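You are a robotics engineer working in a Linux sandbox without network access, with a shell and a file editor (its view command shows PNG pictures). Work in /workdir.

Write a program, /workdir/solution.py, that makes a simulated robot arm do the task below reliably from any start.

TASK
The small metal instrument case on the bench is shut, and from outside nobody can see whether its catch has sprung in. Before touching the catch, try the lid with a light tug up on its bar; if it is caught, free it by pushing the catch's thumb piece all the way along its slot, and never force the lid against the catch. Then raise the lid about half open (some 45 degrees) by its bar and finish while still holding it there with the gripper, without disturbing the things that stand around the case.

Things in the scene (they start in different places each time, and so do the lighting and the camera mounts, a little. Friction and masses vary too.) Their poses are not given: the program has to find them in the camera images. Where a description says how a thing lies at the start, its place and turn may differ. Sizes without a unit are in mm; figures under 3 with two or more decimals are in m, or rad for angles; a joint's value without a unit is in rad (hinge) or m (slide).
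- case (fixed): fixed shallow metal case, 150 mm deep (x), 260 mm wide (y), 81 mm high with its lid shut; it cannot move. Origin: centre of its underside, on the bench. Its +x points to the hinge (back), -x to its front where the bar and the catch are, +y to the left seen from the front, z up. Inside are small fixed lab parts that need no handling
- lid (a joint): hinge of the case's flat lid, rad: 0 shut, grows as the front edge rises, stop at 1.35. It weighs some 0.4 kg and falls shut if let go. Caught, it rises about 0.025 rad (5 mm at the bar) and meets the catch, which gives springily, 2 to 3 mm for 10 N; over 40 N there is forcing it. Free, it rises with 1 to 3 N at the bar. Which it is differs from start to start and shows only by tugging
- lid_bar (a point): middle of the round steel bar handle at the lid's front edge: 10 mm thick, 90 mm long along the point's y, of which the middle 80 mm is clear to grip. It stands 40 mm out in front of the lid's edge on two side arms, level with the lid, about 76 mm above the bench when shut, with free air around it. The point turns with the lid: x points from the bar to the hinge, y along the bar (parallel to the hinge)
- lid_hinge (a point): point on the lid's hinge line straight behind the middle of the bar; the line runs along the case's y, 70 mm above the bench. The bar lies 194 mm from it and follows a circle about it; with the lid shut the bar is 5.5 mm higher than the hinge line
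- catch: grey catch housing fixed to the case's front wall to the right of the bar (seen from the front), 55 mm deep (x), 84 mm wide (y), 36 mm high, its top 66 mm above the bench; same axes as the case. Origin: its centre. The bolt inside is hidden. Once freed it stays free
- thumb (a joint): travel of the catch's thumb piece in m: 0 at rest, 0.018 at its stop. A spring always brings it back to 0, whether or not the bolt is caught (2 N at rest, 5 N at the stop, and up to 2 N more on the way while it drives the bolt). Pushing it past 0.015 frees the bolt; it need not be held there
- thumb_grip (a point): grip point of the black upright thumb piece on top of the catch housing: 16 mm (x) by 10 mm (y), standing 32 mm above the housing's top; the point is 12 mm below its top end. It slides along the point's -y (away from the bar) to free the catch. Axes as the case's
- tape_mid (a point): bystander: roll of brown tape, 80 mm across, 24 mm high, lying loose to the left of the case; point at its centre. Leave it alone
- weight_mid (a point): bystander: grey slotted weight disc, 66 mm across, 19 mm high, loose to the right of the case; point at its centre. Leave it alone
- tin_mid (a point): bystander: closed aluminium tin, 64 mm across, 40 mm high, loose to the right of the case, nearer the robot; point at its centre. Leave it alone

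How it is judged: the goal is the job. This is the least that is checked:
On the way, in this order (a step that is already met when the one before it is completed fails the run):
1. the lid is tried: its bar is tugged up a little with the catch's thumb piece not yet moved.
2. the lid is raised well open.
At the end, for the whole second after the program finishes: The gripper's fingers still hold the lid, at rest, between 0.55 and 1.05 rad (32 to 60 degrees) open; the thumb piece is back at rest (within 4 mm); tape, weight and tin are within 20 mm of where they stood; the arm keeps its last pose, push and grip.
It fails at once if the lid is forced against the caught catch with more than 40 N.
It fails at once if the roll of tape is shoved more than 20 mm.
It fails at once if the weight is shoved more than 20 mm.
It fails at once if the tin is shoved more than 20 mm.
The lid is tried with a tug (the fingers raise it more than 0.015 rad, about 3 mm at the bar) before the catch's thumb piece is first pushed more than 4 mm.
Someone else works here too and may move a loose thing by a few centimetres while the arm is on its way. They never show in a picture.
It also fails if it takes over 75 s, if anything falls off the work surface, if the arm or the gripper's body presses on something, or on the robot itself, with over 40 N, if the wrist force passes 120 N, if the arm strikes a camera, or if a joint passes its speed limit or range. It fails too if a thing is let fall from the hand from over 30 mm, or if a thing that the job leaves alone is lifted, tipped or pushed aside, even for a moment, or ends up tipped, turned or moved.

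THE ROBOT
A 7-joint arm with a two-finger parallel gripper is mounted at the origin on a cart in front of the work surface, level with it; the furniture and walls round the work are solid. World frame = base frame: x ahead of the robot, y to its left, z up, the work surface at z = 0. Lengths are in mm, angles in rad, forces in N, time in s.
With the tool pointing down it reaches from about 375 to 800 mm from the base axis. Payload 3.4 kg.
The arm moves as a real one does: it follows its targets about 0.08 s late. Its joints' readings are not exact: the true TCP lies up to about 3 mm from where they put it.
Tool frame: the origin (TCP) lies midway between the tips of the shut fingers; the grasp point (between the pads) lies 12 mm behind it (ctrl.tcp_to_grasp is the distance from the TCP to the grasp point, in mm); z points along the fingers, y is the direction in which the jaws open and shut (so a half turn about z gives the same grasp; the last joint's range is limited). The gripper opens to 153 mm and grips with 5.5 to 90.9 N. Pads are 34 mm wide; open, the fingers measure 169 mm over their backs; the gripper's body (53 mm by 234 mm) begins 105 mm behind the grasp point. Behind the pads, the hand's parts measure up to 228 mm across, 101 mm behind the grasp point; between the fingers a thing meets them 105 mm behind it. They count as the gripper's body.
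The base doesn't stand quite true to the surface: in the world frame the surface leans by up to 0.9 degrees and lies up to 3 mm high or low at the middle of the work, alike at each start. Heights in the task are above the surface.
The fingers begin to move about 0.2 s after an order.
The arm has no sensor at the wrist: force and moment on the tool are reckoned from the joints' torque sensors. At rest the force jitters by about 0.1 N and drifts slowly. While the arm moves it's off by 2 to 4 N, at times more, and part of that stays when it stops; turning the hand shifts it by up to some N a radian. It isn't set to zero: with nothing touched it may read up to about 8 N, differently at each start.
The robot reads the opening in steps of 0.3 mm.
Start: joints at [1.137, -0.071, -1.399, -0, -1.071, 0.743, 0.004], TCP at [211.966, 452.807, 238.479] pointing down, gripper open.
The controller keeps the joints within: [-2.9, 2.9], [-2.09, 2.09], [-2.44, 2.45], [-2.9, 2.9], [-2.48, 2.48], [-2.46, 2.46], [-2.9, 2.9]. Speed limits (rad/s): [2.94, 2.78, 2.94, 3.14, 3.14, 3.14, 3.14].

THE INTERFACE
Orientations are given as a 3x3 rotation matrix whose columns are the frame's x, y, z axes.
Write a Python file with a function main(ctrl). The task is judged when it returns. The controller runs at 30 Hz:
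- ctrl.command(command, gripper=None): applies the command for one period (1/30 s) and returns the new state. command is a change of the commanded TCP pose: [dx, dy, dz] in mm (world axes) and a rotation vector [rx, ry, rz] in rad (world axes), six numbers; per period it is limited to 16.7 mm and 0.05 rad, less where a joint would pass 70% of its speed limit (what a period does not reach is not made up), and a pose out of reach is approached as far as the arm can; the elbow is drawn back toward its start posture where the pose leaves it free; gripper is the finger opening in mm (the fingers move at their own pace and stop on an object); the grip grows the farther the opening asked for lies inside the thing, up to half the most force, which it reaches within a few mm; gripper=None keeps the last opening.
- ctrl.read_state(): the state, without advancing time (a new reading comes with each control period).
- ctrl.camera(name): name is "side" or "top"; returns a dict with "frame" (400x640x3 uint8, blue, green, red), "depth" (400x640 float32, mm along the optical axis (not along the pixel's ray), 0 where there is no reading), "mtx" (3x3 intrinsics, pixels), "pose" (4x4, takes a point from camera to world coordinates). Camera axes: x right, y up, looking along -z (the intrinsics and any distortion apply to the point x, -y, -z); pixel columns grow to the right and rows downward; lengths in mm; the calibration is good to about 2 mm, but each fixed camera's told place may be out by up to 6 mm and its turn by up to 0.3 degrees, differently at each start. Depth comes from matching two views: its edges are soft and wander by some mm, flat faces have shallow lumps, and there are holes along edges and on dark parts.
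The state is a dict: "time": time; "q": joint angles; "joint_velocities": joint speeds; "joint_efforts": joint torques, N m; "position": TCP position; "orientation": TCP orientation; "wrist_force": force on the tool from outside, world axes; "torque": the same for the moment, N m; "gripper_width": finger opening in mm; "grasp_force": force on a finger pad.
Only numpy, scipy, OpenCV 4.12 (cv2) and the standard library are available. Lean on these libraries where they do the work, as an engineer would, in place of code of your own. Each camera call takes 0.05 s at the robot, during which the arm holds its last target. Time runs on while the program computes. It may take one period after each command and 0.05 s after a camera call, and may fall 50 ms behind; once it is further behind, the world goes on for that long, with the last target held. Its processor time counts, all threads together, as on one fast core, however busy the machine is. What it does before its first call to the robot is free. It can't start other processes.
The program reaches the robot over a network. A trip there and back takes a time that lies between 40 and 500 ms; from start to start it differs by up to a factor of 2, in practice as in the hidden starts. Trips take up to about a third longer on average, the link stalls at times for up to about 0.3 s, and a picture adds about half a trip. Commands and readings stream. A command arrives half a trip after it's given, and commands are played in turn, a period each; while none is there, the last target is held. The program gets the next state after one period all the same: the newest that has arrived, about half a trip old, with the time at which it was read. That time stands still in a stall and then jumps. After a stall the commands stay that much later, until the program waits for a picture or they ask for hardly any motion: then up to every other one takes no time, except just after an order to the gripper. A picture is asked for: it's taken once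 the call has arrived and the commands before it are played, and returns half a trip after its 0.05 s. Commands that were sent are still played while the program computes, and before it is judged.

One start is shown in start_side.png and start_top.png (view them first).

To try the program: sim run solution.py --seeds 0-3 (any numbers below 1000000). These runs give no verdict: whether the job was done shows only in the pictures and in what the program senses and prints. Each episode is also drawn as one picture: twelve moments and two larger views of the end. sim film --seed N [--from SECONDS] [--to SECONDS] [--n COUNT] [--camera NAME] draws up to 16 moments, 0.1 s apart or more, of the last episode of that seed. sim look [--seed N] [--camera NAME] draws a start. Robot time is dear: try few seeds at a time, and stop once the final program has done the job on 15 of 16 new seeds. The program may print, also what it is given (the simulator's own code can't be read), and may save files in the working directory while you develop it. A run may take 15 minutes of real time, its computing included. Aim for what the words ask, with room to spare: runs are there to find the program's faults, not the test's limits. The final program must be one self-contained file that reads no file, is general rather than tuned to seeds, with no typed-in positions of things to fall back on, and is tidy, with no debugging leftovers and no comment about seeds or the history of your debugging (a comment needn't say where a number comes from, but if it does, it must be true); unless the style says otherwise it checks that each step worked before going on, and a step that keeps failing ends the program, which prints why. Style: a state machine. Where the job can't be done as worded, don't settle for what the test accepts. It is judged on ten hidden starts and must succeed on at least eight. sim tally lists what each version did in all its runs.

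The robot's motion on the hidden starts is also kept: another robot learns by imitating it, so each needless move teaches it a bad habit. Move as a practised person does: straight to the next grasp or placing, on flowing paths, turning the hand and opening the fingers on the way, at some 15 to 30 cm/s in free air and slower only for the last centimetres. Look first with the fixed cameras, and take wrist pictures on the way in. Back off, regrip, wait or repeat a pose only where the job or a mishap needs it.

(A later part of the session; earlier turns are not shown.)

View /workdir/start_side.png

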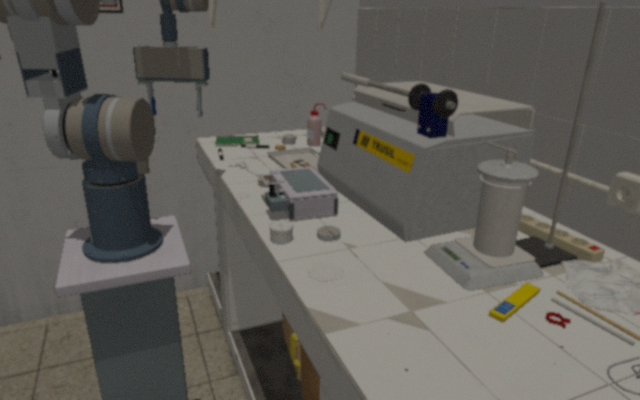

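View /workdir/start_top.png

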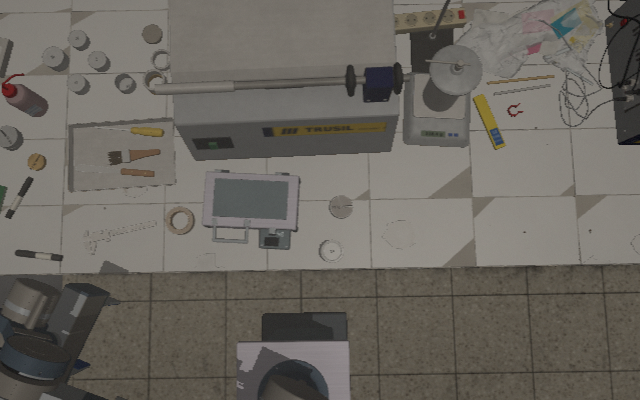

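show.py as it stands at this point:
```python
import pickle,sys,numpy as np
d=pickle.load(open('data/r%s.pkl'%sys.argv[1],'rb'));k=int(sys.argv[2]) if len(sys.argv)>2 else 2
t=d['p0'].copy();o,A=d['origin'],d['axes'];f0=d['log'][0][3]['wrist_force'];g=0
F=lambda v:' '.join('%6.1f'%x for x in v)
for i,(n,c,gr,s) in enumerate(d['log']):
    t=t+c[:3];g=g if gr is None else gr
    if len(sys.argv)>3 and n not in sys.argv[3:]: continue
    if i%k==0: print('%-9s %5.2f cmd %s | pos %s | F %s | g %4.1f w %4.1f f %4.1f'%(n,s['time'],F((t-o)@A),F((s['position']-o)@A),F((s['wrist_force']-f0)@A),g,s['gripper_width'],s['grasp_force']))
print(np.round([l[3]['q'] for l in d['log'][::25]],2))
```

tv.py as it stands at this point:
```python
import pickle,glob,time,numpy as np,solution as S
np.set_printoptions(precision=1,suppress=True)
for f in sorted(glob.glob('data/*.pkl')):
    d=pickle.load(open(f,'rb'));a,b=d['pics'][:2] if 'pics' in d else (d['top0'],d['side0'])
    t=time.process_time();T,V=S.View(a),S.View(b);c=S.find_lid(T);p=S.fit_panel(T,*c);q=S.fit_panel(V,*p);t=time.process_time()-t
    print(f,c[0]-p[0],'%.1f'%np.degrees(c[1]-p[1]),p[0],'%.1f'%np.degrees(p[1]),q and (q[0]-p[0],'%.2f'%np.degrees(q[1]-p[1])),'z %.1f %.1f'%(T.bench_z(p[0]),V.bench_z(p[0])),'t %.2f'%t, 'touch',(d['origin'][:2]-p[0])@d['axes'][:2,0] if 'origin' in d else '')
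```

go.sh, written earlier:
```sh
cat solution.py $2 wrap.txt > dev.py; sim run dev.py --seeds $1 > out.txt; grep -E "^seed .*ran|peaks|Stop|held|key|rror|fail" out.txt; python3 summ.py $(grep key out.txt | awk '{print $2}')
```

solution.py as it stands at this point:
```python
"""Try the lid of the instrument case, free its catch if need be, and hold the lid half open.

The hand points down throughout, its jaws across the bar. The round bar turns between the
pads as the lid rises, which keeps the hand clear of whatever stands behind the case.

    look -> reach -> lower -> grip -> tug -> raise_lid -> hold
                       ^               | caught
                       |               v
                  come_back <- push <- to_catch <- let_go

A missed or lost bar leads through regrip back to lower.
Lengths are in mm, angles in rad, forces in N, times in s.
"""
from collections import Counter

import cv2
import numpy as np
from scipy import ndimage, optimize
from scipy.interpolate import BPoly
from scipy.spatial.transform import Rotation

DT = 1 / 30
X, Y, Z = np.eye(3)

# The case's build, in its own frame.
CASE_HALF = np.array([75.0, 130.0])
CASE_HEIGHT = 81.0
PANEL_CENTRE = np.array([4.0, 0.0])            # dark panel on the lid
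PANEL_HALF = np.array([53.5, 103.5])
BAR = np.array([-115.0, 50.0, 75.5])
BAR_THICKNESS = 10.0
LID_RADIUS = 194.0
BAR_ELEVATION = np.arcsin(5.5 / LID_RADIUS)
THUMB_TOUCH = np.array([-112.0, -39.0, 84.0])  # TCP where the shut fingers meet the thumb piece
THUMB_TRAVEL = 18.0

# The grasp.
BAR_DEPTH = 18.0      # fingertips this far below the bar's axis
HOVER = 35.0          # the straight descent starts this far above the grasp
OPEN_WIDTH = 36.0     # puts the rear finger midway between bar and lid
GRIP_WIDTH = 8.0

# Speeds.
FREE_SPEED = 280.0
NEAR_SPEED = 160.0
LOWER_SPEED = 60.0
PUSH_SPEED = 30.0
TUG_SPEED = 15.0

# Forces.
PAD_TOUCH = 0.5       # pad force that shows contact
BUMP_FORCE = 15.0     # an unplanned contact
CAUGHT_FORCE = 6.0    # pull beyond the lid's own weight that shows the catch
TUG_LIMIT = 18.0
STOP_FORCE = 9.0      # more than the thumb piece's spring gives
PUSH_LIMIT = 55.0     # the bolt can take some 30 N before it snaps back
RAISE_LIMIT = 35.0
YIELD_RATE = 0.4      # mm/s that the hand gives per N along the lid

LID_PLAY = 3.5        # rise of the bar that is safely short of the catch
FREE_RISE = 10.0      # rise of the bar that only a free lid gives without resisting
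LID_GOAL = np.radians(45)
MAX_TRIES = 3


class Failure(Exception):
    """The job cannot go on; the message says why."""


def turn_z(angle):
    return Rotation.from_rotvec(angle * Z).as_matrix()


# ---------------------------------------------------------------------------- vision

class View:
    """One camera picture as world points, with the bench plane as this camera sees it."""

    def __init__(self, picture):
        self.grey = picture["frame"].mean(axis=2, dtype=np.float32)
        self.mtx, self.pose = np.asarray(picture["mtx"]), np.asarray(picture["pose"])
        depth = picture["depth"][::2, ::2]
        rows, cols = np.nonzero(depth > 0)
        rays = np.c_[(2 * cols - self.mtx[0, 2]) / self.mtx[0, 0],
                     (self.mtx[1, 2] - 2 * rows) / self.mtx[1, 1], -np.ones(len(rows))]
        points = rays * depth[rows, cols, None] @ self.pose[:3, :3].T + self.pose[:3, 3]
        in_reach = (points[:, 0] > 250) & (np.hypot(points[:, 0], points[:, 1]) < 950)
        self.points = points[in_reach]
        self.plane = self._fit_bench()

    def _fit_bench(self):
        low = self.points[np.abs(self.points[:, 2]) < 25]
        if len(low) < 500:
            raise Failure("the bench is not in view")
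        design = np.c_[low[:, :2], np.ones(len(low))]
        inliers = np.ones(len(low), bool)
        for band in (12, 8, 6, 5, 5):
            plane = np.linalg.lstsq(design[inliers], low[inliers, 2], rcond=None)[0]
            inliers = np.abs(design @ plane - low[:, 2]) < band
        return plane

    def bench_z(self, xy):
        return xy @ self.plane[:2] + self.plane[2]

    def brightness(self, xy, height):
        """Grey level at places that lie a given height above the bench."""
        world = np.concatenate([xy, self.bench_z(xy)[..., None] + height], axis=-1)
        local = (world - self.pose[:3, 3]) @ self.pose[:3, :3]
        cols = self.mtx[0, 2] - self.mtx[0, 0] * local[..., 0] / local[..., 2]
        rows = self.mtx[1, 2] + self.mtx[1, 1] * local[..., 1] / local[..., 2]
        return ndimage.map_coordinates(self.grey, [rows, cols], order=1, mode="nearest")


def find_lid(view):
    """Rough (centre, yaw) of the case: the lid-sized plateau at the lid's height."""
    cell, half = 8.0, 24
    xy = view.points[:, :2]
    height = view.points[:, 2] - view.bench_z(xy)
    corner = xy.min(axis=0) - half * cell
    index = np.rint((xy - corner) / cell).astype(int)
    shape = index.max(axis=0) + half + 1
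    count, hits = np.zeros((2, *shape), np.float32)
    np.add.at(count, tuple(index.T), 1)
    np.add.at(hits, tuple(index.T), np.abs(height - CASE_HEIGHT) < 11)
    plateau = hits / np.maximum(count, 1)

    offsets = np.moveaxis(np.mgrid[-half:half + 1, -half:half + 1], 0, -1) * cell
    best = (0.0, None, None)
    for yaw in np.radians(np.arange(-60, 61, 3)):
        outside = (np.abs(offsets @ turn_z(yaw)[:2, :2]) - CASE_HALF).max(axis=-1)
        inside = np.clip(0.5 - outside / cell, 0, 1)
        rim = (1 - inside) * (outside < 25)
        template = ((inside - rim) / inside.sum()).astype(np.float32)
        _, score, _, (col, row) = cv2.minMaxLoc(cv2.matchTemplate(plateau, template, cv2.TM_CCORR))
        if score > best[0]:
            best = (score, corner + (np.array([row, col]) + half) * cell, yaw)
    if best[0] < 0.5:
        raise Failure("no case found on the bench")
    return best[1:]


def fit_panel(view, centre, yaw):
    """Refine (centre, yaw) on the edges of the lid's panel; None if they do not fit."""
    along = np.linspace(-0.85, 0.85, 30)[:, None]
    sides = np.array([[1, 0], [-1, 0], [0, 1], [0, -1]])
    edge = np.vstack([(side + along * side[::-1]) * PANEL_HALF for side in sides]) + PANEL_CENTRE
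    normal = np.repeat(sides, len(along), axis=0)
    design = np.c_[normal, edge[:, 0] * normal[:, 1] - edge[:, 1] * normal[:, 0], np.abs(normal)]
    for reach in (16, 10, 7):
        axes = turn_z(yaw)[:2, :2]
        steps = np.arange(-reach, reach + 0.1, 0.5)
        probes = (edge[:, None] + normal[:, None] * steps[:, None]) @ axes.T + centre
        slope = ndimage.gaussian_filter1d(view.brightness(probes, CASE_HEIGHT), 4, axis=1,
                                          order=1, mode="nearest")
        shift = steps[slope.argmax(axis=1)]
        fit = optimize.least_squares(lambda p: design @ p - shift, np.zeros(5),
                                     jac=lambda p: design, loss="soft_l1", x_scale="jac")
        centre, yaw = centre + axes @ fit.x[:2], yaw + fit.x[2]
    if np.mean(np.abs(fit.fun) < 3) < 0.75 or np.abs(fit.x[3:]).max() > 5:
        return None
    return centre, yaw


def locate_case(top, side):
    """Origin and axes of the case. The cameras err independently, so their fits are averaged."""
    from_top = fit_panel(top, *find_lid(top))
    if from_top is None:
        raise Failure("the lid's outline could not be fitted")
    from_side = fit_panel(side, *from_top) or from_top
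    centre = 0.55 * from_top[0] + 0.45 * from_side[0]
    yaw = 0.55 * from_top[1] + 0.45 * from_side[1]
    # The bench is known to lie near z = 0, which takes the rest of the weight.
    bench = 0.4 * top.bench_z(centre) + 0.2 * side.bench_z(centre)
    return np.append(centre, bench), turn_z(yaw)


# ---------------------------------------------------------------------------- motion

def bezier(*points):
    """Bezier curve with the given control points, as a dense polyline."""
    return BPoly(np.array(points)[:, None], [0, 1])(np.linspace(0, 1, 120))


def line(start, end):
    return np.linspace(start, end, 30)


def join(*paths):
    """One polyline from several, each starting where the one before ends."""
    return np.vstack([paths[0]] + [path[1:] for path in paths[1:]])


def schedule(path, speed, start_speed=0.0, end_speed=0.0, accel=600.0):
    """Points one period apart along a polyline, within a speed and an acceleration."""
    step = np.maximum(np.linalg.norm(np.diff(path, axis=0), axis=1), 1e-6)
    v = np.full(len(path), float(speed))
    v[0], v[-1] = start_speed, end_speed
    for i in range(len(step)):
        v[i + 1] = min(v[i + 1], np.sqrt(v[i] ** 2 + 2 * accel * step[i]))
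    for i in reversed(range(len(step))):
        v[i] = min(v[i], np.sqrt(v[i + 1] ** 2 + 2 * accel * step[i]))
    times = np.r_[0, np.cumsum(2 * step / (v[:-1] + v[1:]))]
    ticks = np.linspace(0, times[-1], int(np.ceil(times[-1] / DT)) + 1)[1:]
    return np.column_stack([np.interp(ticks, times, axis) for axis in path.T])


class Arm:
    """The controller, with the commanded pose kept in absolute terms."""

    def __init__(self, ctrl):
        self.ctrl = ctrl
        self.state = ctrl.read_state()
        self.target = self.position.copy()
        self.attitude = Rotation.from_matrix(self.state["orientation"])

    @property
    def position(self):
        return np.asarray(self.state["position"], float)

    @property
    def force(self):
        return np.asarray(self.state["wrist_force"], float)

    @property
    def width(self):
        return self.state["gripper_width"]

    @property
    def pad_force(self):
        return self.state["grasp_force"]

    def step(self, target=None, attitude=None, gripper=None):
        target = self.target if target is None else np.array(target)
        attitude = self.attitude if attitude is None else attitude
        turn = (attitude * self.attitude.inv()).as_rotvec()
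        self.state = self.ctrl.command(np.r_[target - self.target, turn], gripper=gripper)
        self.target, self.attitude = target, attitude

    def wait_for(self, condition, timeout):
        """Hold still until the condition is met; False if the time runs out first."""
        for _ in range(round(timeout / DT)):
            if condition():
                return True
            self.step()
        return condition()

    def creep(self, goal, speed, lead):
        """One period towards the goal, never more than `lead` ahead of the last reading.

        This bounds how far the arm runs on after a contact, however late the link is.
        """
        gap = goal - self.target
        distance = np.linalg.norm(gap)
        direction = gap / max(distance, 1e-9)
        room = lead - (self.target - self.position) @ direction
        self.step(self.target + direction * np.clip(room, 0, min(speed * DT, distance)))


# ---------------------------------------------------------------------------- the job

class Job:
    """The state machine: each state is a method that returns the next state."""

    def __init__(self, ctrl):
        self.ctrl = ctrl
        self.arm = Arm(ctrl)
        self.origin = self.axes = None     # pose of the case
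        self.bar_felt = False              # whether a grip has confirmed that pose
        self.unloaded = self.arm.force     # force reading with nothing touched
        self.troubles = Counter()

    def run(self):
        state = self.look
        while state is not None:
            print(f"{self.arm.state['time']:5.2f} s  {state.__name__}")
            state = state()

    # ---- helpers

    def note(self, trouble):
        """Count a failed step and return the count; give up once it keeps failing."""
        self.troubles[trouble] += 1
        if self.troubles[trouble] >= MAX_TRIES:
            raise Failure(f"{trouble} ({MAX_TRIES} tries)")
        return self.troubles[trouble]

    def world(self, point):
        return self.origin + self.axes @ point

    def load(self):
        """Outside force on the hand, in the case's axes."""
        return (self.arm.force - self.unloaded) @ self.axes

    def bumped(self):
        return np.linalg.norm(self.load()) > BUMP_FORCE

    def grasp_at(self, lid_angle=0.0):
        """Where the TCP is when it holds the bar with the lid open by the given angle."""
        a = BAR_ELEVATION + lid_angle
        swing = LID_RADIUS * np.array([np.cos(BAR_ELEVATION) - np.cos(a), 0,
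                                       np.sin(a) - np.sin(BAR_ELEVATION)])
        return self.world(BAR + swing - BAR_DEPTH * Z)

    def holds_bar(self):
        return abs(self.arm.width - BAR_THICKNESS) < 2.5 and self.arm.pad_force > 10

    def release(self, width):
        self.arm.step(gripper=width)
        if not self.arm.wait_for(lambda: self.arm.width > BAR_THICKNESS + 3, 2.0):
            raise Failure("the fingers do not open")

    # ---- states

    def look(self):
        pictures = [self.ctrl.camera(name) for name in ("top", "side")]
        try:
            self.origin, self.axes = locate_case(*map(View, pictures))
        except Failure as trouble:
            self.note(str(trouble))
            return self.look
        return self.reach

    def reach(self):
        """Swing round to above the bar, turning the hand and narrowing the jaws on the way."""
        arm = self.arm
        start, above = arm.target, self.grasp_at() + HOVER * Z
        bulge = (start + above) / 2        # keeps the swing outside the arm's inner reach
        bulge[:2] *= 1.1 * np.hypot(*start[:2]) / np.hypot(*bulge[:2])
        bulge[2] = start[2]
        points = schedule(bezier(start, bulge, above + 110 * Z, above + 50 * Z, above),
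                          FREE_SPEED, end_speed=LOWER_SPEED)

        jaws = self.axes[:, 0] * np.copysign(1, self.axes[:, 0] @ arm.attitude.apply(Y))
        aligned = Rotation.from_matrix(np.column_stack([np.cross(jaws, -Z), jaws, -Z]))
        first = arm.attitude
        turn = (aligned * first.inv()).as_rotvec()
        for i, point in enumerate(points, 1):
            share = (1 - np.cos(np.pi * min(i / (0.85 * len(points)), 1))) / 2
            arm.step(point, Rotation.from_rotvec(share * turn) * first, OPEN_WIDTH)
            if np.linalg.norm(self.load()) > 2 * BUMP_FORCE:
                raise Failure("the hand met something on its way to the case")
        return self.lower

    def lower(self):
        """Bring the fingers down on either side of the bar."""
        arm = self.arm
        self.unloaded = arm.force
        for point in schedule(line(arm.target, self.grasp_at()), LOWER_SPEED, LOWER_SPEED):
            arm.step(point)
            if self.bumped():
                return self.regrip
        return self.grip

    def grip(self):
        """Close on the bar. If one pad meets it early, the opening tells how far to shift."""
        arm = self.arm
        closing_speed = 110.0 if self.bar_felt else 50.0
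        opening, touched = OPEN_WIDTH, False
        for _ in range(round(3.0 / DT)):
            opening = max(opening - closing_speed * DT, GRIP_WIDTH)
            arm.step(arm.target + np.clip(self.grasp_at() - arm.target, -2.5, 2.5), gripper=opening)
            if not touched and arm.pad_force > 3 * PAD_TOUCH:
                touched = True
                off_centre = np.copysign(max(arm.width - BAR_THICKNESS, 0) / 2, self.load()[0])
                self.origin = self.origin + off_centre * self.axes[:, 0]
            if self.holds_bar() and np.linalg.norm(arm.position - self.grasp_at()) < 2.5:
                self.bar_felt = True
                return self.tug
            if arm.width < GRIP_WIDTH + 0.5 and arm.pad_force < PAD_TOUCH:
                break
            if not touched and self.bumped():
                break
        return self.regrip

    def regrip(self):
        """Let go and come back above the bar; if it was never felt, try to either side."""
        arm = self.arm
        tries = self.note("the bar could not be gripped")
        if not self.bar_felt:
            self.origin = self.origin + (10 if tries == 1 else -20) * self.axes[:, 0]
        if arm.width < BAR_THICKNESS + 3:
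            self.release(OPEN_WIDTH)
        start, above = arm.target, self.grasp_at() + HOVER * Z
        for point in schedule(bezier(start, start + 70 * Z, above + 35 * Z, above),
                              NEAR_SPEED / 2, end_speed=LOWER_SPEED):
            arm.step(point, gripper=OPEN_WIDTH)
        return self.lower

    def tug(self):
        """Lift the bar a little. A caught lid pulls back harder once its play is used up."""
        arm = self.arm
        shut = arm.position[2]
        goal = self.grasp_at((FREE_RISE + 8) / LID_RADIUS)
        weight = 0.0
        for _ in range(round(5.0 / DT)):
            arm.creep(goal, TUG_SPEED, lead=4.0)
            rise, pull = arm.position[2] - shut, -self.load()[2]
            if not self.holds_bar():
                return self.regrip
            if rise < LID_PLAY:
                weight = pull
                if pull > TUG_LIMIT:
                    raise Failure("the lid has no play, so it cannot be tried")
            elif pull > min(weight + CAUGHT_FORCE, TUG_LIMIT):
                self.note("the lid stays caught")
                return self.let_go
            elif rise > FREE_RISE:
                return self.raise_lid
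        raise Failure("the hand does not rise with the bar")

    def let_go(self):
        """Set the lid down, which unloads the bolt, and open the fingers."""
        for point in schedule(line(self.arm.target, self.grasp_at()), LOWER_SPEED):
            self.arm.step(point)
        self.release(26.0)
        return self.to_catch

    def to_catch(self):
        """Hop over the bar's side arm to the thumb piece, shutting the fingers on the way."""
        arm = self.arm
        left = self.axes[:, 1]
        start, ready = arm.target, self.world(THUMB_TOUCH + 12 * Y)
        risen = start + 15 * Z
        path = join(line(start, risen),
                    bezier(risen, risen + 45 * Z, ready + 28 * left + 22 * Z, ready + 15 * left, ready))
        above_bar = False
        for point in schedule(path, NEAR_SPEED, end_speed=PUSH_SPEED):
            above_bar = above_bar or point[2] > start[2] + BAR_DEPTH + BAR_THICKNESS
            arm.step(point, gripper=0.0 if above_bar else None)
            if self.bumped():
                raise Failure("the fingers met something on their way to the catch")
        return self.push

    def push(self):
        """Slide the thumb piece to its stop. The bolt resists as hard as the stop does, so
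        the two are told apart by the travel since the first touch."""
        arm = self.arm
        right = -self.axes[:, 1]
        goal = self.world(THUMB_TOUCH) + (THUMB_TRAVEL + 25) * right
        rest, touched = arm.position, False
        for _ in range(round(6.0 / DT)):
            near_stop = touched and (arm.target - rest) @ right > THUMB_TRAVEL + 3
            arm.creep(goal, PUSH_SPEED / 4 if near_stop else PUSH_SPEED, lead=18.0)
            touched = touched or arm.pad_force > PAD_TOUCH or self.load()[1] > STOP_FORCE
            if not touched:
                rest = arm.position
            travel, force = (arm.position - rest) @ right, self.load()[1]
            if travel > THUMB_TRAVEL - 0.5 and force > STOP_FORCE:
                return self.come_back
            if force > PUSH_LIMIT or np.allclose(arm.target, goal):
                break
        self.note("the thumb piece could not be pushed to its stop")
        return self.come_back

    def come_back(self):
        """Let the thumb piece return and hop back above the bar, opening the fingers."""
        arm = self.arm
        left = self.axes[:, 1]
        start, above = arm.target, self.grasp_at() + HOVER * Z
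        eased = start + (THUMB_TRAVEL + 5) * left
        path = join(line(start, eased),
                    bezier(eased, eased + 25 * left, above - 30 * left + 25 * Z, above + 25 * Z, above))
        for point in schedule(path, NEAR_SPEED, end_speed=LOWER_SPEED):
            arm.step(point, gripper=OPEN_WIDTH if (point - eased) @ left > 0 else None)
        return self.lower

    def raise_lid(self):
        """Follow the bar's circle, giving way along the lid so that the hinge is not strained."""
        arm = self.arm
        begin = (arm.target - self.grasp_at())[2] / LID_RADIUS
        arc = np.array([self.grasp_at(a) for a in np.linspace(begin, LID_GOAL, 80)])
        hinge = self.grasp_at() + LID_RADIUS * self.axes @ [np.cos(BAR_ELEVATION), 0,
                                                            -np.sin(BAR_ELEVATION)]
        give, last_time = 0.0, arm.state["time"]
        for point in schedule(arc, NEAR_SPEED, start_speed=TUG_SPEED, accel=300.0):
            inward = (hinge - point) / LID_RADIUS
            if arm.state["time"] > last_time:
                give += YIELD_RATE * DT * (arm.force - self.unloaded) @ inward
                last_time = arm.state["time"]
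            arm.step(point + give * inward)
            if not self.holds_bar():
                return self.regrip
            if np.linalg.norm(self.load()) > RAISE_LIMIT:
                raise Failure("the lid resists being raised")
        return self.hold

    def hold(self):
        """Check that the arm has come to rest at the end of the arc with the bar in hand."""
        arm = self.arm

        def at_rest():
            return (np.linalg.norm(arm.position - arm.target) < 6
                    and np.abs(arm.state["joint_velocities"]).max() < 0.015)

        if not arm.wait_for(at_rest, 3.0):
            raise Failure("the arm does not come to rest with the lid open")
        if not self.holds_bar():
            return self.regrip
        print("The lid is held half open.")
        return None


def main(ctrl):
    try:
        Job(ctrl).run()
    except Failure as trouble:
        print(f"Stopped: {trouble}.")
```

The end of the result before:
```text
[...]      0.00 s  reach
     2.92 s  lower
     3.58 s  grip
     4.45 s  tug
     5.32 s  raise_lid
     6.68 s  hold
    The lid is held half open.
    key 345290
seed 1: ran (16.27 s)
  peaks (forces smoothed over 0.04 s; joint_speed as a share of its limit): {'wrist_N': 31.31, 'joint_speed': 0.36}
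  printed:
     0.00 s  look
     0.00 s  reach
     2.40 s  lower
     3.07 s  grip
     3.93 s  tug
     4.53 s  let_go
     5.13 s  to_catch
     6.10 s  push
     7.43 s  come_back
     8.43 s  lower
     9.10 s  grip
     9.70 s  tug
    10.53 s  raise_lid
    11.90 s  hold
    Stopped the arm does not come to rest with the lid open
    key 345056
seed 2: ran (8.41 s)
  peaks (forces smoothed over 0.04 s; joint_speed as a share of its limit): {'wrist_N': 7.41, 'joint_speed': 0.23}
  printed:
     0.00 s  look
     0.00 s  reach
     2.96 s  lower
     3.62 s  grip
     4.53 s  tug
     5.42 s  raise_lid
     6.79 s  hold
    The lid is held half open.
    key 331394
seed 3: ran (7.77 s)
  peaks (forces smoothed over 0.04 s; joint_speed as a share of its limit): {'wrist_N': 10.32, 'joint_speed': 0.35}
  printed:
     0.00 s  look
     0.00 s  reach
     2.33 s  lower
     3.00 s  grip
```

```bash
cd /workdir; python3 show.py 345056 2 raise_lid hold | head -45;  python3 show.py 346633 1 grip | head -32|tail -16; python3 -c "
import pickle,numpy as np
np.set_printoptions(precision=3,suppress=True)
for k in (345056,345290):
  d=pickle.load(open('/workdir/data/r%d.pkl'%k,'rb'))
  for n,c,g,s in [l for l in d['log'] if l[0]=='hold'][:60:3]: print(k,s['joint_velocities'])
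"; ls pics
```

```text
raise_lid 10.57 cmd -114.2   50.0   70.8 | pos -113.8   50.0   68.5 | F    5.4   -0.3   -4.1 | g  8.0 w  9.0 f 45.4
raise_lid 10.63 cmd -113.8   50.0   72.9 | pos -113.7   50.0   69.5 | F    5.4   -0.1   -3.8 | g  8.0 w  9.4 f 45.4
raise_lid 10.70 cmd -113.3   50.0   76.5 | pos -113.6   50.0   70.6 | F    6.4   -0.5   -4.2 | g  8.0 w  9.0 f 45.4
raise_lid 10.77 cmd -112.4   50.0   81.4 | pos -113.5   50.0   72.4 | F    7.7   -1.3   -5.0 | g  8.0 w  9.0 f 45.4
raise_lid 10.83 cmd -111.2   50.0   87.5 | pos -113.1   50.0   75.3 | F    8.4   -1.5   -5.1 | g  8.0 w  9.4 f 45.4
raise_lid 10.90 cmd -109.5   50.0   94.9 | pos -112.6   49.9   79.7 | F    8.4   -2.0   -5.0 | g  8.0 w  9.4 f 45.4
raise_lid 10.97 cmd -107.1   50.0  103.4 | pos -111.7   49.9   85.5 | F    7.1   -2.0   -5.5 | g  8.0 w  9.4 f 45.4
raise_lid 11.03 cmd -104.0   50.0  113.1 | pos -110.4   49.9   92.6 | F    7.3   -2.0   -6.5 | g  8.0 w  9.4 f 45.4
raise_lid 11.10 cmd -100.2   50.0  122.9 | pos -108.5   49.9  101.0 | F    5.9   -1.8   -7.7 | g  8.0 w  9.4 f 45.4
raise_lid 11.17 cmd  -95.8   50.0  132.5 | pos -105.9   49.9  110.6 | F    4.6   -2.4   -7.5 | g  8.0 w  9.4 f 45.4
raise_lid 11.23 cmd  -91.0   50.0  141.9 | pos -102.6   50.0  120.6 | F    2.3   -1.7   -9.1 | g  8.0 w  9.4 f 45.4
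raise_lid 11.30 cmd  -85.7   50.0  151.0 | pos  -98.8   50.0  130.5 | F    1.1   -0.5  -11.0 | g  8.0 w  9.4 f 45.4
raise_lid 11.37 cmd  -80.0   50.0  159.7 | pos  -94.7   50.0  139.8 | F    1.0    0.3  -11.6 | g  8.0 w  9.4 f 45.4
raise_lid 11.43 cmd  -74.1   50.0  167.6 | pos  -90.3   50.0  148.6 | F    0.0    0.5  -14.3 | g  8.0 w  9.4 f 45.4
raise_lid 11.50 cmd  -68.7   50.0  174.1 | pos  -85.6   50.1  157.0 | F   -0.6    0.4  -15.9 | g  8.0 w  9.4 f 45.4
raise_lid 11.57 cmd  -63.8   50.0  179.4 | pos  -80.7   50.1  164.8 | F   -3.2    1.0  -17.4 | g  8.0 w  9.4 f 45.4
raise_lid 11.63 cmd  -59.7   50.0  183.5 | pos  -76.1   50.2  171.5 | F   -6.9    1.7  -17.2 | g  8.0 w  9.4 f 45.4
raise_lid 11.70 cmd  -56.4   50.0  186.7 | pos  -72.1   50.2  176.8 | F   -9.7    1.2  -17.6 | g  8.0 w  9.4 f 45.4
raise_lid 11.77 cmd  -54.0   50.0  188.8 | pos  -68.9   50.2  180.9 | F  -11.7    1.8  -17.5 | g  8.0 w  9.4 f 45.4
raise_lid 11.83 cmd  -52.8   50.0  189.9 | pos  -66.3   50.2  183.9 | F  -14.0    1.0  -16.6 | g  8.0 w  9.4 f 45.4
raise_lid 11.90 cmd  -52.0   50.0  190.6 | pos  -64.5   50.2  186.1 | F  -15.2    1.1  -16.3 | g  8.0 w  9.4 f 45.4
hold      11.97 cmd  -52.0   50.0  190.6 | pos  -63.4   50.2  187.4 | F  -16.0    0.3  -15.1 | g  8.0 w  9.4 f 45.4
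hold      12.03 cmd  -52.0   50.0  190.6 | pos  -62.9   50.2  187.9 | F  -15.9   -0.4  -15.1 | g  8.0 w  9.4 f 45.4
hold      12.10 cmd  -52.0   50.0  190.6 | pos  -62.8   50.2  188.0 | F  -15.7   -0.3  -15.2 | g  8.0 w  9.4 f 45.4
hold      12.17 cmd  -52.0   50.0  190.6 | pos  -62.8   50.2  188.0 | F  -15.5   -0.5  -14.9 | g  8.0 w  9.4 f 45.4
hold      12.23 cmd  -52.0   50.0  190.6 | pos  -62.8   50.2  188.0 | F  -15.3   -0.6  -15.0 | g  8.0 w  9.4 f 45.4
hold      12.30 cmd  -52.0   50.0  190.6 | pos  -62.7   50.2  188.0 | F  -15.0   -0.4  -14.9 | g  8.0 w  9.4 f 45.4
hold      12.37 cmd  -52.0   50.0  190.6 | pos  -62.8   50.2  188.0 | F  -15.1   -0.7  -15.0 | g  8.0 w  9.4 f 45.4
hold      12.43 cmd  -52.0   50.0  190.6 | pos  -62.7   50.2  188.0 | F  -15.1   -1.0  -14.9 | g  8.0 w  9.4 f 45.4
hold      12.50 cmd  -52.0   50.0  190.6 | pos  -62.7   50.2  188.0 | F  -14.9   -0.7  -15.0 | g  8.0 w  9.4 f 45.4
hold      12.57 cmd  -52.0   50.0  190.6 | pos  -62.8   50.2  188.0 | F  -14.9   -0.9  -14.9 | g  8.0 w  9.4 f 45.4
hold      12.63 cmd  -52.0   50.0  190.6 | pos  -62.7   50.2  188.0 | F  -15.1   -0.8  -14.7 | g  8.0 w  9.4 f 45.4
hold      12.70 cmd  -52.0   50.0  190.6 | pos  -62.7   50.2  188.0 | F  -15.0   -0.8  -14.8 | g  8.0 w  9.4 f 45.4
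hold      12.77 cmd  -52.0   50.0  190.6 | pos  -62.7   50.2  188.0 | F  -15.1   -0.9  -14.8 | g  8.0 w  9.4 f 45.4
hold      12.83 cmd  -52.0   50.0  190.6 | pos  -62.7   50.2  188.0 | F  -15.1   -0.9  -14.9 | g  8.0 w  9.4 f 45.4
hold      12.90 cmd  -52.0   50.0  190.6 | pos  -62.8   50.2  188.0 | F  -14.9   -0.7  -14.8 | g  8.0 w  9.4 f 45.4
hold      12.97 cmd  -52.0   50.0  190.6 | pos  -62.8   50.2  188.0 | F  -15.0   -0.8  -14.9 | g  8.0 w  9.4 f 45.4
hold      13.03 cmd  -52.0   50.0  190.6 | pos  -62.8   50.2  188.0 | F  -14.9   -0.7  -14.8 | g  8.0 w  9.4 f 45.4
hold      13.10 cmd  -52.0   50.0  190.6 | pos  -62.8   50.2  188.0 | F  -15.0   -1.0  -14.5 | g  8.0 w  9.4 f 45.4
hold      13.17 cmd  -52.0   50.0  190.6 | pos  -62.8   50.2  188.0 | F  -15.2   -0.5  -14.1 | g  8.0 w  9.4 f 45.4
hold      13.23 cmd  -52.0   50.0  190.6 | pos  -62.8   50.2  188.0 | F  -15.3   -0.8  -14.0 | g  8.0 w  9.4 f 45.4
hold      13.30 cmd  -52.0   50.0  190.6 | pos  -62.8   50.2  188.0 | F  -15.3   -0.6  -13.9 | g  8.0 w  9.4 f 45.4
hold      13.37 cmd  -52.0   50.0  190.6 | pos  -62.8   50.2  188.0 | F  -14.9   -0.9  -13.9 | g  8.0 w  9.4 f 45.4
hold      13.43 cmd  -52.0   50.0  190.6 | pos  -62.8   50.2  188.0 | F  -15.0   -0.7  -14.0 | g  8.0 w  9.4 f 45.4
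hold      13.50 cmd  -52.0   50.0  190.6 | pos  -62.8   50.2  188.0 | F  -15.1   -0.9  -14.0 | g  8.0 w  9.4 f 45.4
grip       3.57 cmd -118.0   50.0   57.5 | pos -117.7   50.1   57.7 | F   -0.6   -1.7   -1.5 | g  8.0 w 24.6 f  0.0
grip       3.61 cmd -118.0   50.0   57.5 | pos -117.6   50.1   57.7 | F   -0.9   -1.6   -1.8 | g  8.0 w 22.6 f  0.0
grip       3.64 cmd -118.0   50.0   57.5 | pos -117.6   50.1   57.8 | F   -0.7   -1.6   -1.7 | g  8.0 w 20.8 f  0.0
grip       3.67 cmd -118.0   50.0   57.5 | pos -117.6   50.1   57.8 | F   -1.0   -1.5   -1.9 | g  8.0 w 19.8 f  0.0
grip       3.71 cmd -118.0   50.0   57.5 | pos -117.5   50.1   57.8 | F   -1.0   -1.4   -1.8 | g  8.0 w 17.7 f  0.0
grip       3.74 cmd -118.0   50.0   57.5 | pos -117.1   50.2   57.9 | F    3.5   -2.7   -3.3 | g  8.0 w 16.0 f  1.8
grip       3.77 cmd -115.4   50.1   57.5 | pos -116.4   50.2   57.9 | F    5.1   -4.5   -4.1 | g  8.0 w 14.6 f  2.4
grip       3.81 cmd -115.0   50.0   57.5 | pos -115.4   50.2   58.0 | F    6.6   -3.6   -4.0 | g  8.0 w 12.8 f  3.5
grip       3.83 cmd -115.0   50.0   57.5 | pos -114.7   50.2   58.1 | F    8.1   -4.1   -3.8 | g  8.0 w 11.5 f  4.2
grip       3.87 cmd -115.0   50.0   57.5 | pos -114.0   50.2   58.3 | F    9.1   -4.1   -3.9 | g  8.0 w  9.7 f  5.2
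grip       3.90 cmd -115.0   50.0   57.5 | pos -113.9   50.2   58.4 | F    4.4   -2.2   -4.1 | g  8.0 w  9.4 f 40.5
[[ 1.14 -0.07 -1.4   0.   -1.07  0.74  0.  ]
 [ 0.89 -0.08 -1.42  0.   -1.07  0.73 -0.47]
 [ 0.44 -0.17 -1.61  0.   -1.09  0.6  -1.29]
 [ 0.35 -0.15 -1.79  0.   -1.03  0.46 -1.39]
 [ 0.35 -0.13 -1.81  0.   -1.02  0.44 -1.39]
345056 [-0.001  0.068  0.1   -0.002  0.015  0.062 -0.001]
345056 [-0.     0.016  0.023  0.     0.004  0.019  0.001]
345056 [ 0.     0.001 -0.    -0.001 -0.001  0.001 -0.002]
345056 [ 0.     0.002  0.001  0.003 -0.     0.001 -0.001]
345056 [-0.001 -0.    -0.001 -0.002 -0.001 -0.001  0.   ]
345056 [-0.001 -0.002 -0.001  0.002 -0.001  0.001 -0.001]
345056 [ 0.    -0.001  0.    -0.    -0.002  0.001  0.001]
345056 [-0.    -0.001  0.001  0.    -0.     0.001 -0.   ]
345056 [ 0.    -0.002  0.001  0.    -0.    -0.    -0.   ]
345056 [-0.     0.001 -0.001 -0.    -0.    -0.     0.001]
345056 [-0.003  0.     0.     0.     0.     0.001  0.002]
345056 [ 0.001  0.     0.002 -0.001 -0.001 -0.001 -0.001]
345056 [-0.     0.001  0.001  0.002 -0.001 -0.     0.001]
345056 [-0.001 -0.     0.001  0.001 -0.003  0.001 -0.001]
345056 [ 0.    -0.    -0.    -0.    -0.003 -0.004  0.   ]
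345056 [ 0.    -0.    -0.001 -0.002 -0.001  0.001  0.002]
345056 [ 0.001  0.001  0.002  0.001 -0.002 -0.002  0.001]
345056 [-0.001  0.001 -0.001 -0.001 -0.002 -0.001  0.   ]
345056 [ 0.001  0.001 -0.     0.001 -0.    -0.    -0.001]
345056 [-0.002  0.001 -0.    -0.001  0.001 -0.001  0.   ]
345290 [-0.007  0.078  0.116 -0.001  0.024  0.076 -0.009]
345290 [-0.002  0.024  0.026  0.001  0.01   0.028 -0.005]
film_12_0.png
film_12_1.png
film_12_2.png
film_12_3.png
film_6_0.png
film_6_1.png
film_8_0.png
film_8_1.png
part_0_1.png
Exception ignored on flushing sys.stdout:
BrokenPipeError: [Errno 32] Broken pipe
```

```bash
cd /workdir; python3 -c "
import pickle,numpy as np
np.set_printoptions(precision=3,suppress=True)
for k in (345056,345290,331394,346633):
  d=pickle.load(open('/workdir/data/r%d.pkl'%k,'rb'));A=d['axes'];s0=[l for l in d['log'] if l[0]=='lower'][-1][3]
  print(k)
  for n,c,g,s in [l for l in d['log'] if l[0] in('raise_lid','hold')][:50:4]:
    F=(s['wrist_force']-s0['wrist_force'])@A;T=(s['torque']-s0['torque'])@A
    print((s['position']-d['origin'])@A,F.round(1),T.round(2),'about bar %.2f'%(T[1]+.23*F[0]),s['orientation'][:,2]@A,s['gripper_width'].__round__(1),round(s['grasp_force']))
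"; sim film --seed 1 --from 11 --to 13 --n 4; python3 -c "
import cv2,numpy as np,glob
a=cv2.imread(sorted(glob.glob('pics/part*'))[-1])
cv2.imwrite('t.png',np.hstack([cv2.resize(a[y+90:y+245,x+205:x+355],None,fx=6,fy=6,interpolation=2) for x,y in((0,0),(600,450))]))"
```

View /workdir/t.png

```text
345056
[-113.823   49.968   68.453] [ 3.5 -2.2 -4.7] [-0.49 -0.26 -0.1 ] about bar 0.55 [ 0.001  0.    -1.   ] 9.0 45
[-113.627   49.965   70.635] [ 4.5 -2.3 -4.7] [-0.45 -0.52 -0.08] about bar 0.51 [ 0.001  0.    -1.   ] 9.0 45
[-113.147   49.956   75.312] [ 6.5 -3.3 -5.6] [-0.65 -0.86 -0.03] about bar 0.64 [ 0.001  0.    -1.   ] 9.4 45
[-111.705   49.934   85.519] [ 5.3 -3.8 -6. ] [-0.85 -0.68 -0.05] about bar 0.52 [-0.  0. -1.] 9.4 45
[-108.507   49.933  101.024] [ 4.1 -3.7 -8.2] [-0.83 -0.43 -0.09] about bar 0.51 [-0.001  0.    -1.   ] 9.4 45
[-102.626   49.951  120.589] [ 0.4 -3.5 -9.6] [-0.53  0.13 -0.19] about bar 0.23 [-0.002  0.    -1.   ] 9.4 45
[-94.701  50.001 139.798] [ -0.8  -1.6 -12.2] [-0.19  0.6  -0.17] about bar 0.41 [-0.004  0.    -1.   ] 9.4 45
[-85.562  50.092 156.978] [ -2.5  -1.5 -16.4] [-0.14  0.93 -0.22] about bar 0.36 [-0.008  0.001 -1.   ] 9.4 45
[-76.054  50.191 171.492] [ -8.7  -0.1 -17.8] [ 0.11  2.15 -0.32] about bar 0.15 [-0.014  0.001 -1.   ] 9.4 45
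[-68.852  50.234 180.914] [-13.6  -0.  -18. ] [ 0.19  3.22 -0.35] about bar 0.10 [-0.02   0.001 -1.   ] 9.4 45
[-64.506  50.234 186.079] [-17.1  -0.8 -16.8] [ 0.1   3.96 -0.38] about bar 0.03 [-0.024  0.001 -1.   ] 9.4 45
[-62.879  50.22  187.916] [-17.7  -2.2 -15.6] [-0.12  4.14 -0.36] about bar 0.07 [-0.026  0.001 -1.   ] 9.4 45
[-62.761  50.219 188.032] [-17.4  -2.3 -15.5] [-0.13  3.96 -0.34] about bar -0.03 [-0.026  0.001 -1.   ] 9.4 45
345290
[-113.648   50.125   68.728] [ 5.3 -0.6 -5.7] [-0.2  -0.77 -0.1 ] about bar 0.44 [ 0.001  0.001 -1.   ] 9.0 45
[-113.456   50.115   70.778] [ 5.9 -1.4 -5.9] [-0.33 -1.   -0.08] about bar 0.37 [ 0.001  0.001 -1.   ] 9.0 45
[-113.005   50.093   74.804] [ 6.9 -1.1 -6.4] [-0.24 -1.26 -0.1 ] about bar 0.32 [ 0.001  0.001 -1.   ] 9.0 45
[-111.771   50.057   83.419] [ 7.9 -1.1 -6.7] [-0.26 -1.36 -0.09] about bar 0.46 [ 0.001  0.    -1.   ] 9.0 45
[-108.411   50.018   98.985] [ 7.2 -1.1 -7.3] [-0.25 -1.24 -0.05] about bar 0.43 [ 0.  0. -1.] 9.0 45
[-102.078   49.978  118.554] [ 6.  -2.2 -7.5] [-0.59 -1.03 -0.06] about bar 0.35 [ 0.001  0.001 -1.   ] 9.0 42
[-93.623  49.944 137.292] [ 6.5 -3.  -8.4] [-0.73 -1.17 -0.04] about bar 0.33 [ 0.002  0.001 -1.   ] 9.0 38
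[-82.22   49.882 156.441] [  8.3  -3.3 -10.7] [-0.75 -1.62 -0.05] about bar 0.28 [ 0.003  0.001 -1.   ] 8.7 34
[-70.391  49.843 172.024] [ 7.2 -3.6 -9.8] [-0.84 -1.36 -0.06] about bar 0.30 [ 0.003  0.001 -1.   ] 8.7 31
[-60.855  49.792 182.51 ] [ 5.5 -2.4 -8.7] [-0.54 -0.93 -0.06] about bar 0.33 [ 0.002  0.001 -1.   ] 8.7 30
[-55.017  49.754 188.229] [ 3.1 -0.8 -6.9] [-0.21 -0.35 -0.03] about bar 0.35 [-0.  0. -1.] 8.7 29
[-53.005  49.747 190.089] [-0.2 -0.5 -4.7] [-0.18  0.32 -0.05] about bar 0.27 [-0.003 -0.    -1.   ] 8.7 29
331394
[-113.981   50.097   68.647] [ 1.2  0.6 -4.5] [-0.17 -0.25 -0.22] about bar 0.03 [ 0.     0.001 -1.   ] 9.4 45
[-113.782   50.105   70.838] [ 0.9  0.4 -4.5] [-0.21 -0.4  -0.2 ] about bar -0.19 [ 0.     0.001 -1.   ] 9.4 45
[-113.475   50.093   73.897] [ 2.9  0.  -4.8] [-0.22 -0.82 -0.2 ] about bar -0.14 [ 0.001  0.001 -1.   ] 9.4 45
[-112.288   50.058   82.856] [ 2.9 -0.5 -5.1] [-0.28 -0.87 -0.17] about bar -0.20 [ 0.  0. -1.] 9.4 45
[-109.568   50.002   97.023] [ 1.6 -0.4 -6.2] [-0.44 -0.74 -0.21] about bar -0.38 [-0.  0. -1.] 9.4 45
[-104.162   49.942  116.157] [ 0.4 -1.2 -6.6] [-0.76 -0.43 -0.25] about bar -0.34 [-0.  0. -1.] 9.4 45
[-96.191  49.85  136.297] [-0.3 -2.5 -6. ] [-0.8   0.06 -0.2 ] about bar 0.00 [-0.001  0.    -1.   ] 9.4 45
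[-86.606  49.753 154.672] [-0.3 -2.3 -7.6] [-0.74 -0.08 -0.17] about bar -0.15 [-0.002  0.    -1.   ] 9.4 45
[-76.429  49.662 170.255] [-5.5 -3.2 -4.9] [-0.71  0.49 -0.09] about bar -0.78 [-0.003 -0.    -1.   ] 9.4 45
[-66.278  49.576 183.173] [-8.  -1.8 -1.6] [-0.63  1.2  -0.17] about bar -0.64 [-0.005 -0.    -1.   ] 9.4 45
[-59.986  49.533 190.213] [-7.6 -1.4 -0.9] [-0.63  1.51 -0.2 ] about bar -0.25 [-0.006 -0.    -1.   ] 9.4 45
[-56.796  49.522 193.549] [-7.1 -1.6 -0.7] [-0.8   1.36 -0.21] about bar -0.27 [-0.006 -0.    -1.   ] 9.4 45
346633
[-113.414   50.124   68.931] [ 4.8  0.1 -4.2] [-0.28 -0.89 -0.29] about bar 0.20 [ 0.002  0.001 -1.   ] 9.4 45
[-113.225   50.116   70.913] [ 5.  -0.2 -4.7] [-0.34 -1.05 -0.28] about bar 0.11 [ 0.002  0.001 -1.   ] 9.4 45
[-112.801   50.085   74.814] [ 6.7 -0.6 -5.1] [-0.29 -1.36 -0.24] about bar 0.18 [ 0.002  0.001 -1.   ] 9.4 45
[-111.631   50.037   83.014] [ 6.8  0.5 -6.5] [-0.19 -1.27 -0.24] about bar 0.29 [ 0.001  0.001 -1.   ] 9.4 45
[-108.772   49.973   97.094] [ 6.   0.1 -6.7] [-0.23 -1.   -0.21] about bar 0.38 [-0.  0. -1.] 9.4 45
[-102.936   49.883  117.198] [ 4.2 -1.8 -6.7] [-0.49 -0.58 -0.19] about bar 0.39 [-0.001  0.    -1.   ] 9.4 45
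[-95.47   49.771 135.72 ] [ 1.7 -2.3 -5.4] [-0.55  0.06 -0.16] about bar 0.45 [-0.002  0.    -1.   ] 9.4 45
[-86.062  49.633 153.726] [ 0.8 -1.3 -3.6] [-0.43  0.27 -0.15] about bar 0.45 [-0.004 -0.    -1.   ] 9.4 45
[-75.498  49.52  169.829] [-3.  -1.  -2.3] [-0.35  1.1  -0.18] about bar 0.40 [-0.007 -0.001 -1.   ] 9.4 45
[-65.947  49.418 181.96 ] [-6.7  0.3  1.6] [-0.19  1.9  -0.22] about bar 0.34 [-0.009 -0.001 -1.   ] 9.4 45
[-60.358  49.37  188.245] [-7.   0.9  3.2] [-0.21  2.1  -0.2 ] about bar 0.49 [-0.01  -0.001 -1.   ] 9.4 45
[-57.445  49.349 191.345] [-6.6 -0.5  3.8] [-0.35  1.94 -0.18] about bar 0.43 [-0.01  -0.001 -1.   ] 9.4 45
picture: /workdir/pics/part_1_1.png
```

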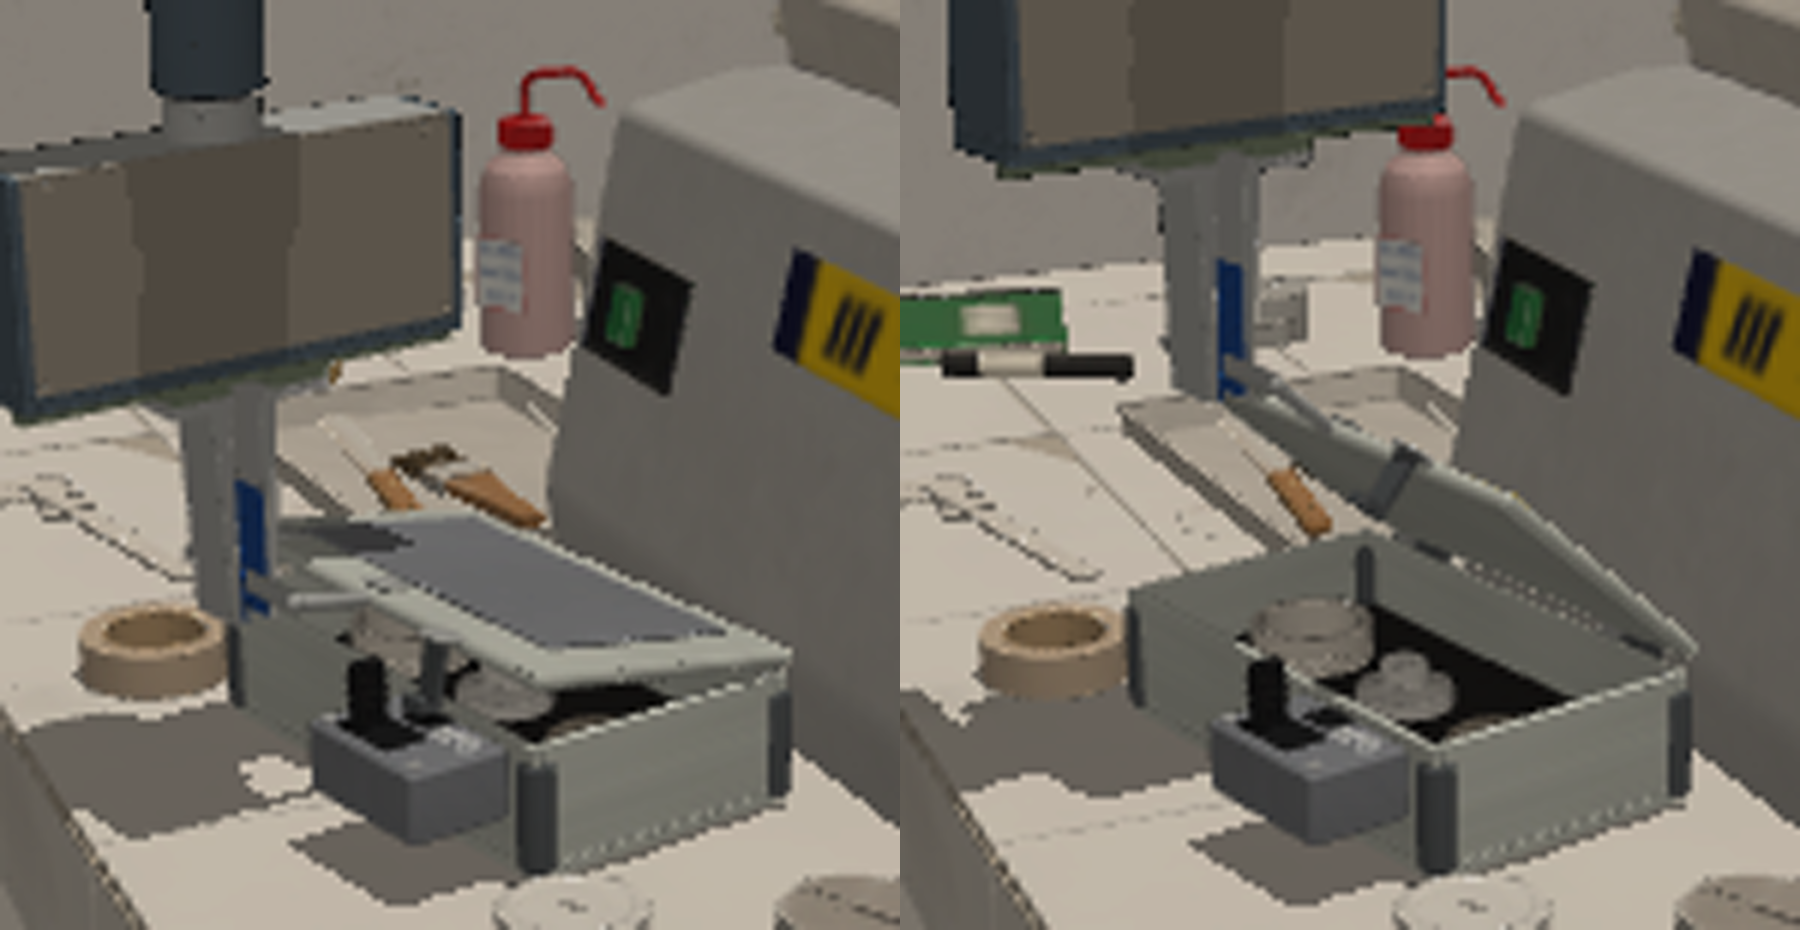

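```bash
cd /workdir; python3 - <<'E'
s=open('solution.py').read()
s=s.replace('''    def holds_bar(self):''','''    def hinge(self):
        """Centre of the circle that the TCP follows while it holds the bar."""
        inward = np.array([np.cos(BAR_ELEVATION), 0, -np.sin(BAR_ELEVATION)])
        return self.grasp_at() + LID_RADIUS * self.axes @ inward

    def lid_angle(self):
        """How far the lid is open, reckoned from the hand that holds its bar."""
        back, _, up = (self.arm.position - self.hinge()) @ self.axes
        return np.arctan2(up, -back) - BAR_ELEVATION

    def holds_bar(self):''')
s=s.replace('''        hinge = self.grasp_at() + LID_RADIUS * self.axes @ [np.cos(BAR_ELEVATION), 0,
                                                            -np.sin(BAR_ELEVATION)]
''','').replace("(hinge - point)","(self.hinge() - point)")
s=s.replace('''            return (np.linalg.norm(arm.position - arm.target) < 6
''','''            return (abs(self.lid_angle() - LID_GOAL) < LID_TOLERANCE
''').replace("MAX_TRIES = 3","LID_TOLERANCE = np.radians(8)\nMAX_TRIES = 3").replace('print("The lid is held half open.")','print(f"The lid is held {np.degrees(self.lid_angle()):.0f} degrees open.")')
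open('solution.py','w').write(s)
E
bash go.sh 4-9; python3 tv.py
```

```text
seed 4: ran (9.11 s)
  peaks (forces smoothed over 0.04 s; joint_speed as a share of its limit): {'wrist_N': 14.63, 'joint_speed': 0.23}
    The lid is held 44 degrees open.
    key 347238
seed 5: ran (8.5 s)
  peaks (forces smoothed over 0.04 s; joint_speed as a share of its limit): {'wrist_N': 10.73, 'joint_speed': 0.28}
    The lid is held 44 degrees open.
    key 321727
seed 6: ran (15.84 s)
  peaks (forces smoothed over 0.04 s; joint_speed as a share of its limit): {'wrist_N': 35.49, 'joint_speed': 0.29}
    The lid is held 46 degrees open.
    key 329509
seed 7: ran (7.95 s)
  peaks (forces smoothed over 0.04 s; joint_speed as a share of its limit): {'wrist_N': 9.31, 'joint_speed': 0.34}
    The lid is held 44 degrees open.
    key 346369
seed 8: ran (15.47 s)
  peaks (forces smoothed over 0.04 s; joint_speed as a share of its limit): {'wrist_N': 33.23, 'joint_speed': 0.32}
    The lid is held 44 degrees open.
    key 320580
seed 9: ran (13.97 s)
  peaks (forces smoothed over 0.04 s; joint_speed as a share of its limit): {'wrist_N': 31.5, 'joint_speed': 0.37}
    The lid is held 44 degrees open.
    key 319322
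347238 reach 3 lower 2 grip 15 tug 9 raise_lid 11 hold 7[44deg w8.7 f28]
321727 reach 3 lower 2 grip 11 tug 8 raise_lid 11 hold 6[45deg w8.7 f28]
329509 reach 6 lower 2 grip 8 tug 12 let_go 18 to_catch 4 push 36[c -37.0 end 18.0] come_back 27 lower 3 grip 5 tug 6 raise_lid 10 hold 11[46deg w9.4 f45]
346369 reach 2 lower 3 grip 10 tug 8 raise_lid 10 hold 9[44deg w9.4 f45]
320580 reach 5 lower 2 grip 10 tug 12 let_go 19 to_catch 3 push 35[c -30.9 end 18.2] come_back 23 lower 3 grip 6 tug 8 raise_lid 12 hold 10[44deg w9.4 f45]
319322 reach 3 lower 2 grip 7 tug 13 let_go 19 to_catch 2 push 32[c -38.1 end 17.7] come_back 20 lower 3 grip 4 tug 8 raise_lid 12 hold 11[44deg w9.4 f45]
data/g0_345056.pkl [ 3.7 -4.5] 0.6 [558.3  92. ] 14.4 (array([12. , -1.7]), '0.11') z 3.9 -5.8 t 0.10 touch 
data/g1_346633.pkl [-4.9  0.9] -4.0 [550.9 127.5] 10.0 (array([ 1.6, -0. ]), '0.25') z 4.8 -2.6 t 0.11 touch 
data/g2_345290.pkl [ 0.5 -2. ] -2.2 [ 569.6 -119.7] -15.8 (array([-1.4,  8.7]), '0.15') z 1.4 -6.1 t 0.10 touch 
data/g3_331394.pkl [ 0.  -3.3] -1.9 [ 562.  -109.5] -13.1 (array([-5. ,  1.3]), '0.04') z 2.2 5.2 t 0.11 touch 
data/r319322.pkl [ 1.6 -2.9] 0.4 [560.4 106.8] 14.6 (array([-13.1,   4.4]), '0.05') z 7.2 0.3 t 0.10 touch -5.183883869063523
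data/r320580.pkl [-0.2  0.6] -2.2 [554.2 -10.6] 8.2 (array([ 4.5, -2.5]), '-0.02') z 11.5 -2.2 t 0.11 touch 3.2826071372703747
data/r321727.pkl [ 1.7 -2. ] -0.3 [544.4 -28. ] -2.7 (array([-2.6,  1.2]), '-0.12') z -4.2 5.1 t 0.11 touch 1.9409251555119431
data/r329509.pkl [-2.4 -3.3] -1.0 [ 572.4 -188.4] 4.0 (array([ 4.8, 10.4]), '-0.55') z -1.0 0.3 t 0.10 touch 1.1641274013076928
data/r331394.pkl [ 0.  -3.3] -1.9 [ 562.  -109.5] -13.1 (array([-5. ,  1.3]), '0.04') z 2.2 5.2 t 0.10 touch -2.3455486267162757
data/r345056.pkl [ 3.7 -4.5] 0.6 [558.3  92. ] 14.4 (array([12. , -1.7]), '0.11') z 3.9 -5.8 t 0.10 touch 5.0458728300776405
data/r345290.pkl [ 0.5 -2. ] -2.2 [ 569.6 -119.7] -15.8 (array([-1.4,  8.7]), '0.15') z 1.4 -6.1 t 0.11 touch -1.448845509857203
data/r346369.pkl [1.  1.9] -0.4 [569.   75.8] 9.4 (array([-3. , 11.7]), '0.18') z 10.2 -2.1 t 0.11 touch 1.1473396817207466
data/r346633.pkl [-4.9  0.9] -4.0 [550.9 127.5] 10.0 (array([ 1.6, -0. ]), '0.25') z 4.8 -2.6 t 0.11 touch 3.673592648566155
data/r347238.pkl [ 1.7 -1.2] -1.2 [568.4 -46. ] -13.8 (array([ 1.4, -6.7]), '0.30') z -4.8 1.1 t 0.11 touch 6.887024056814041
```

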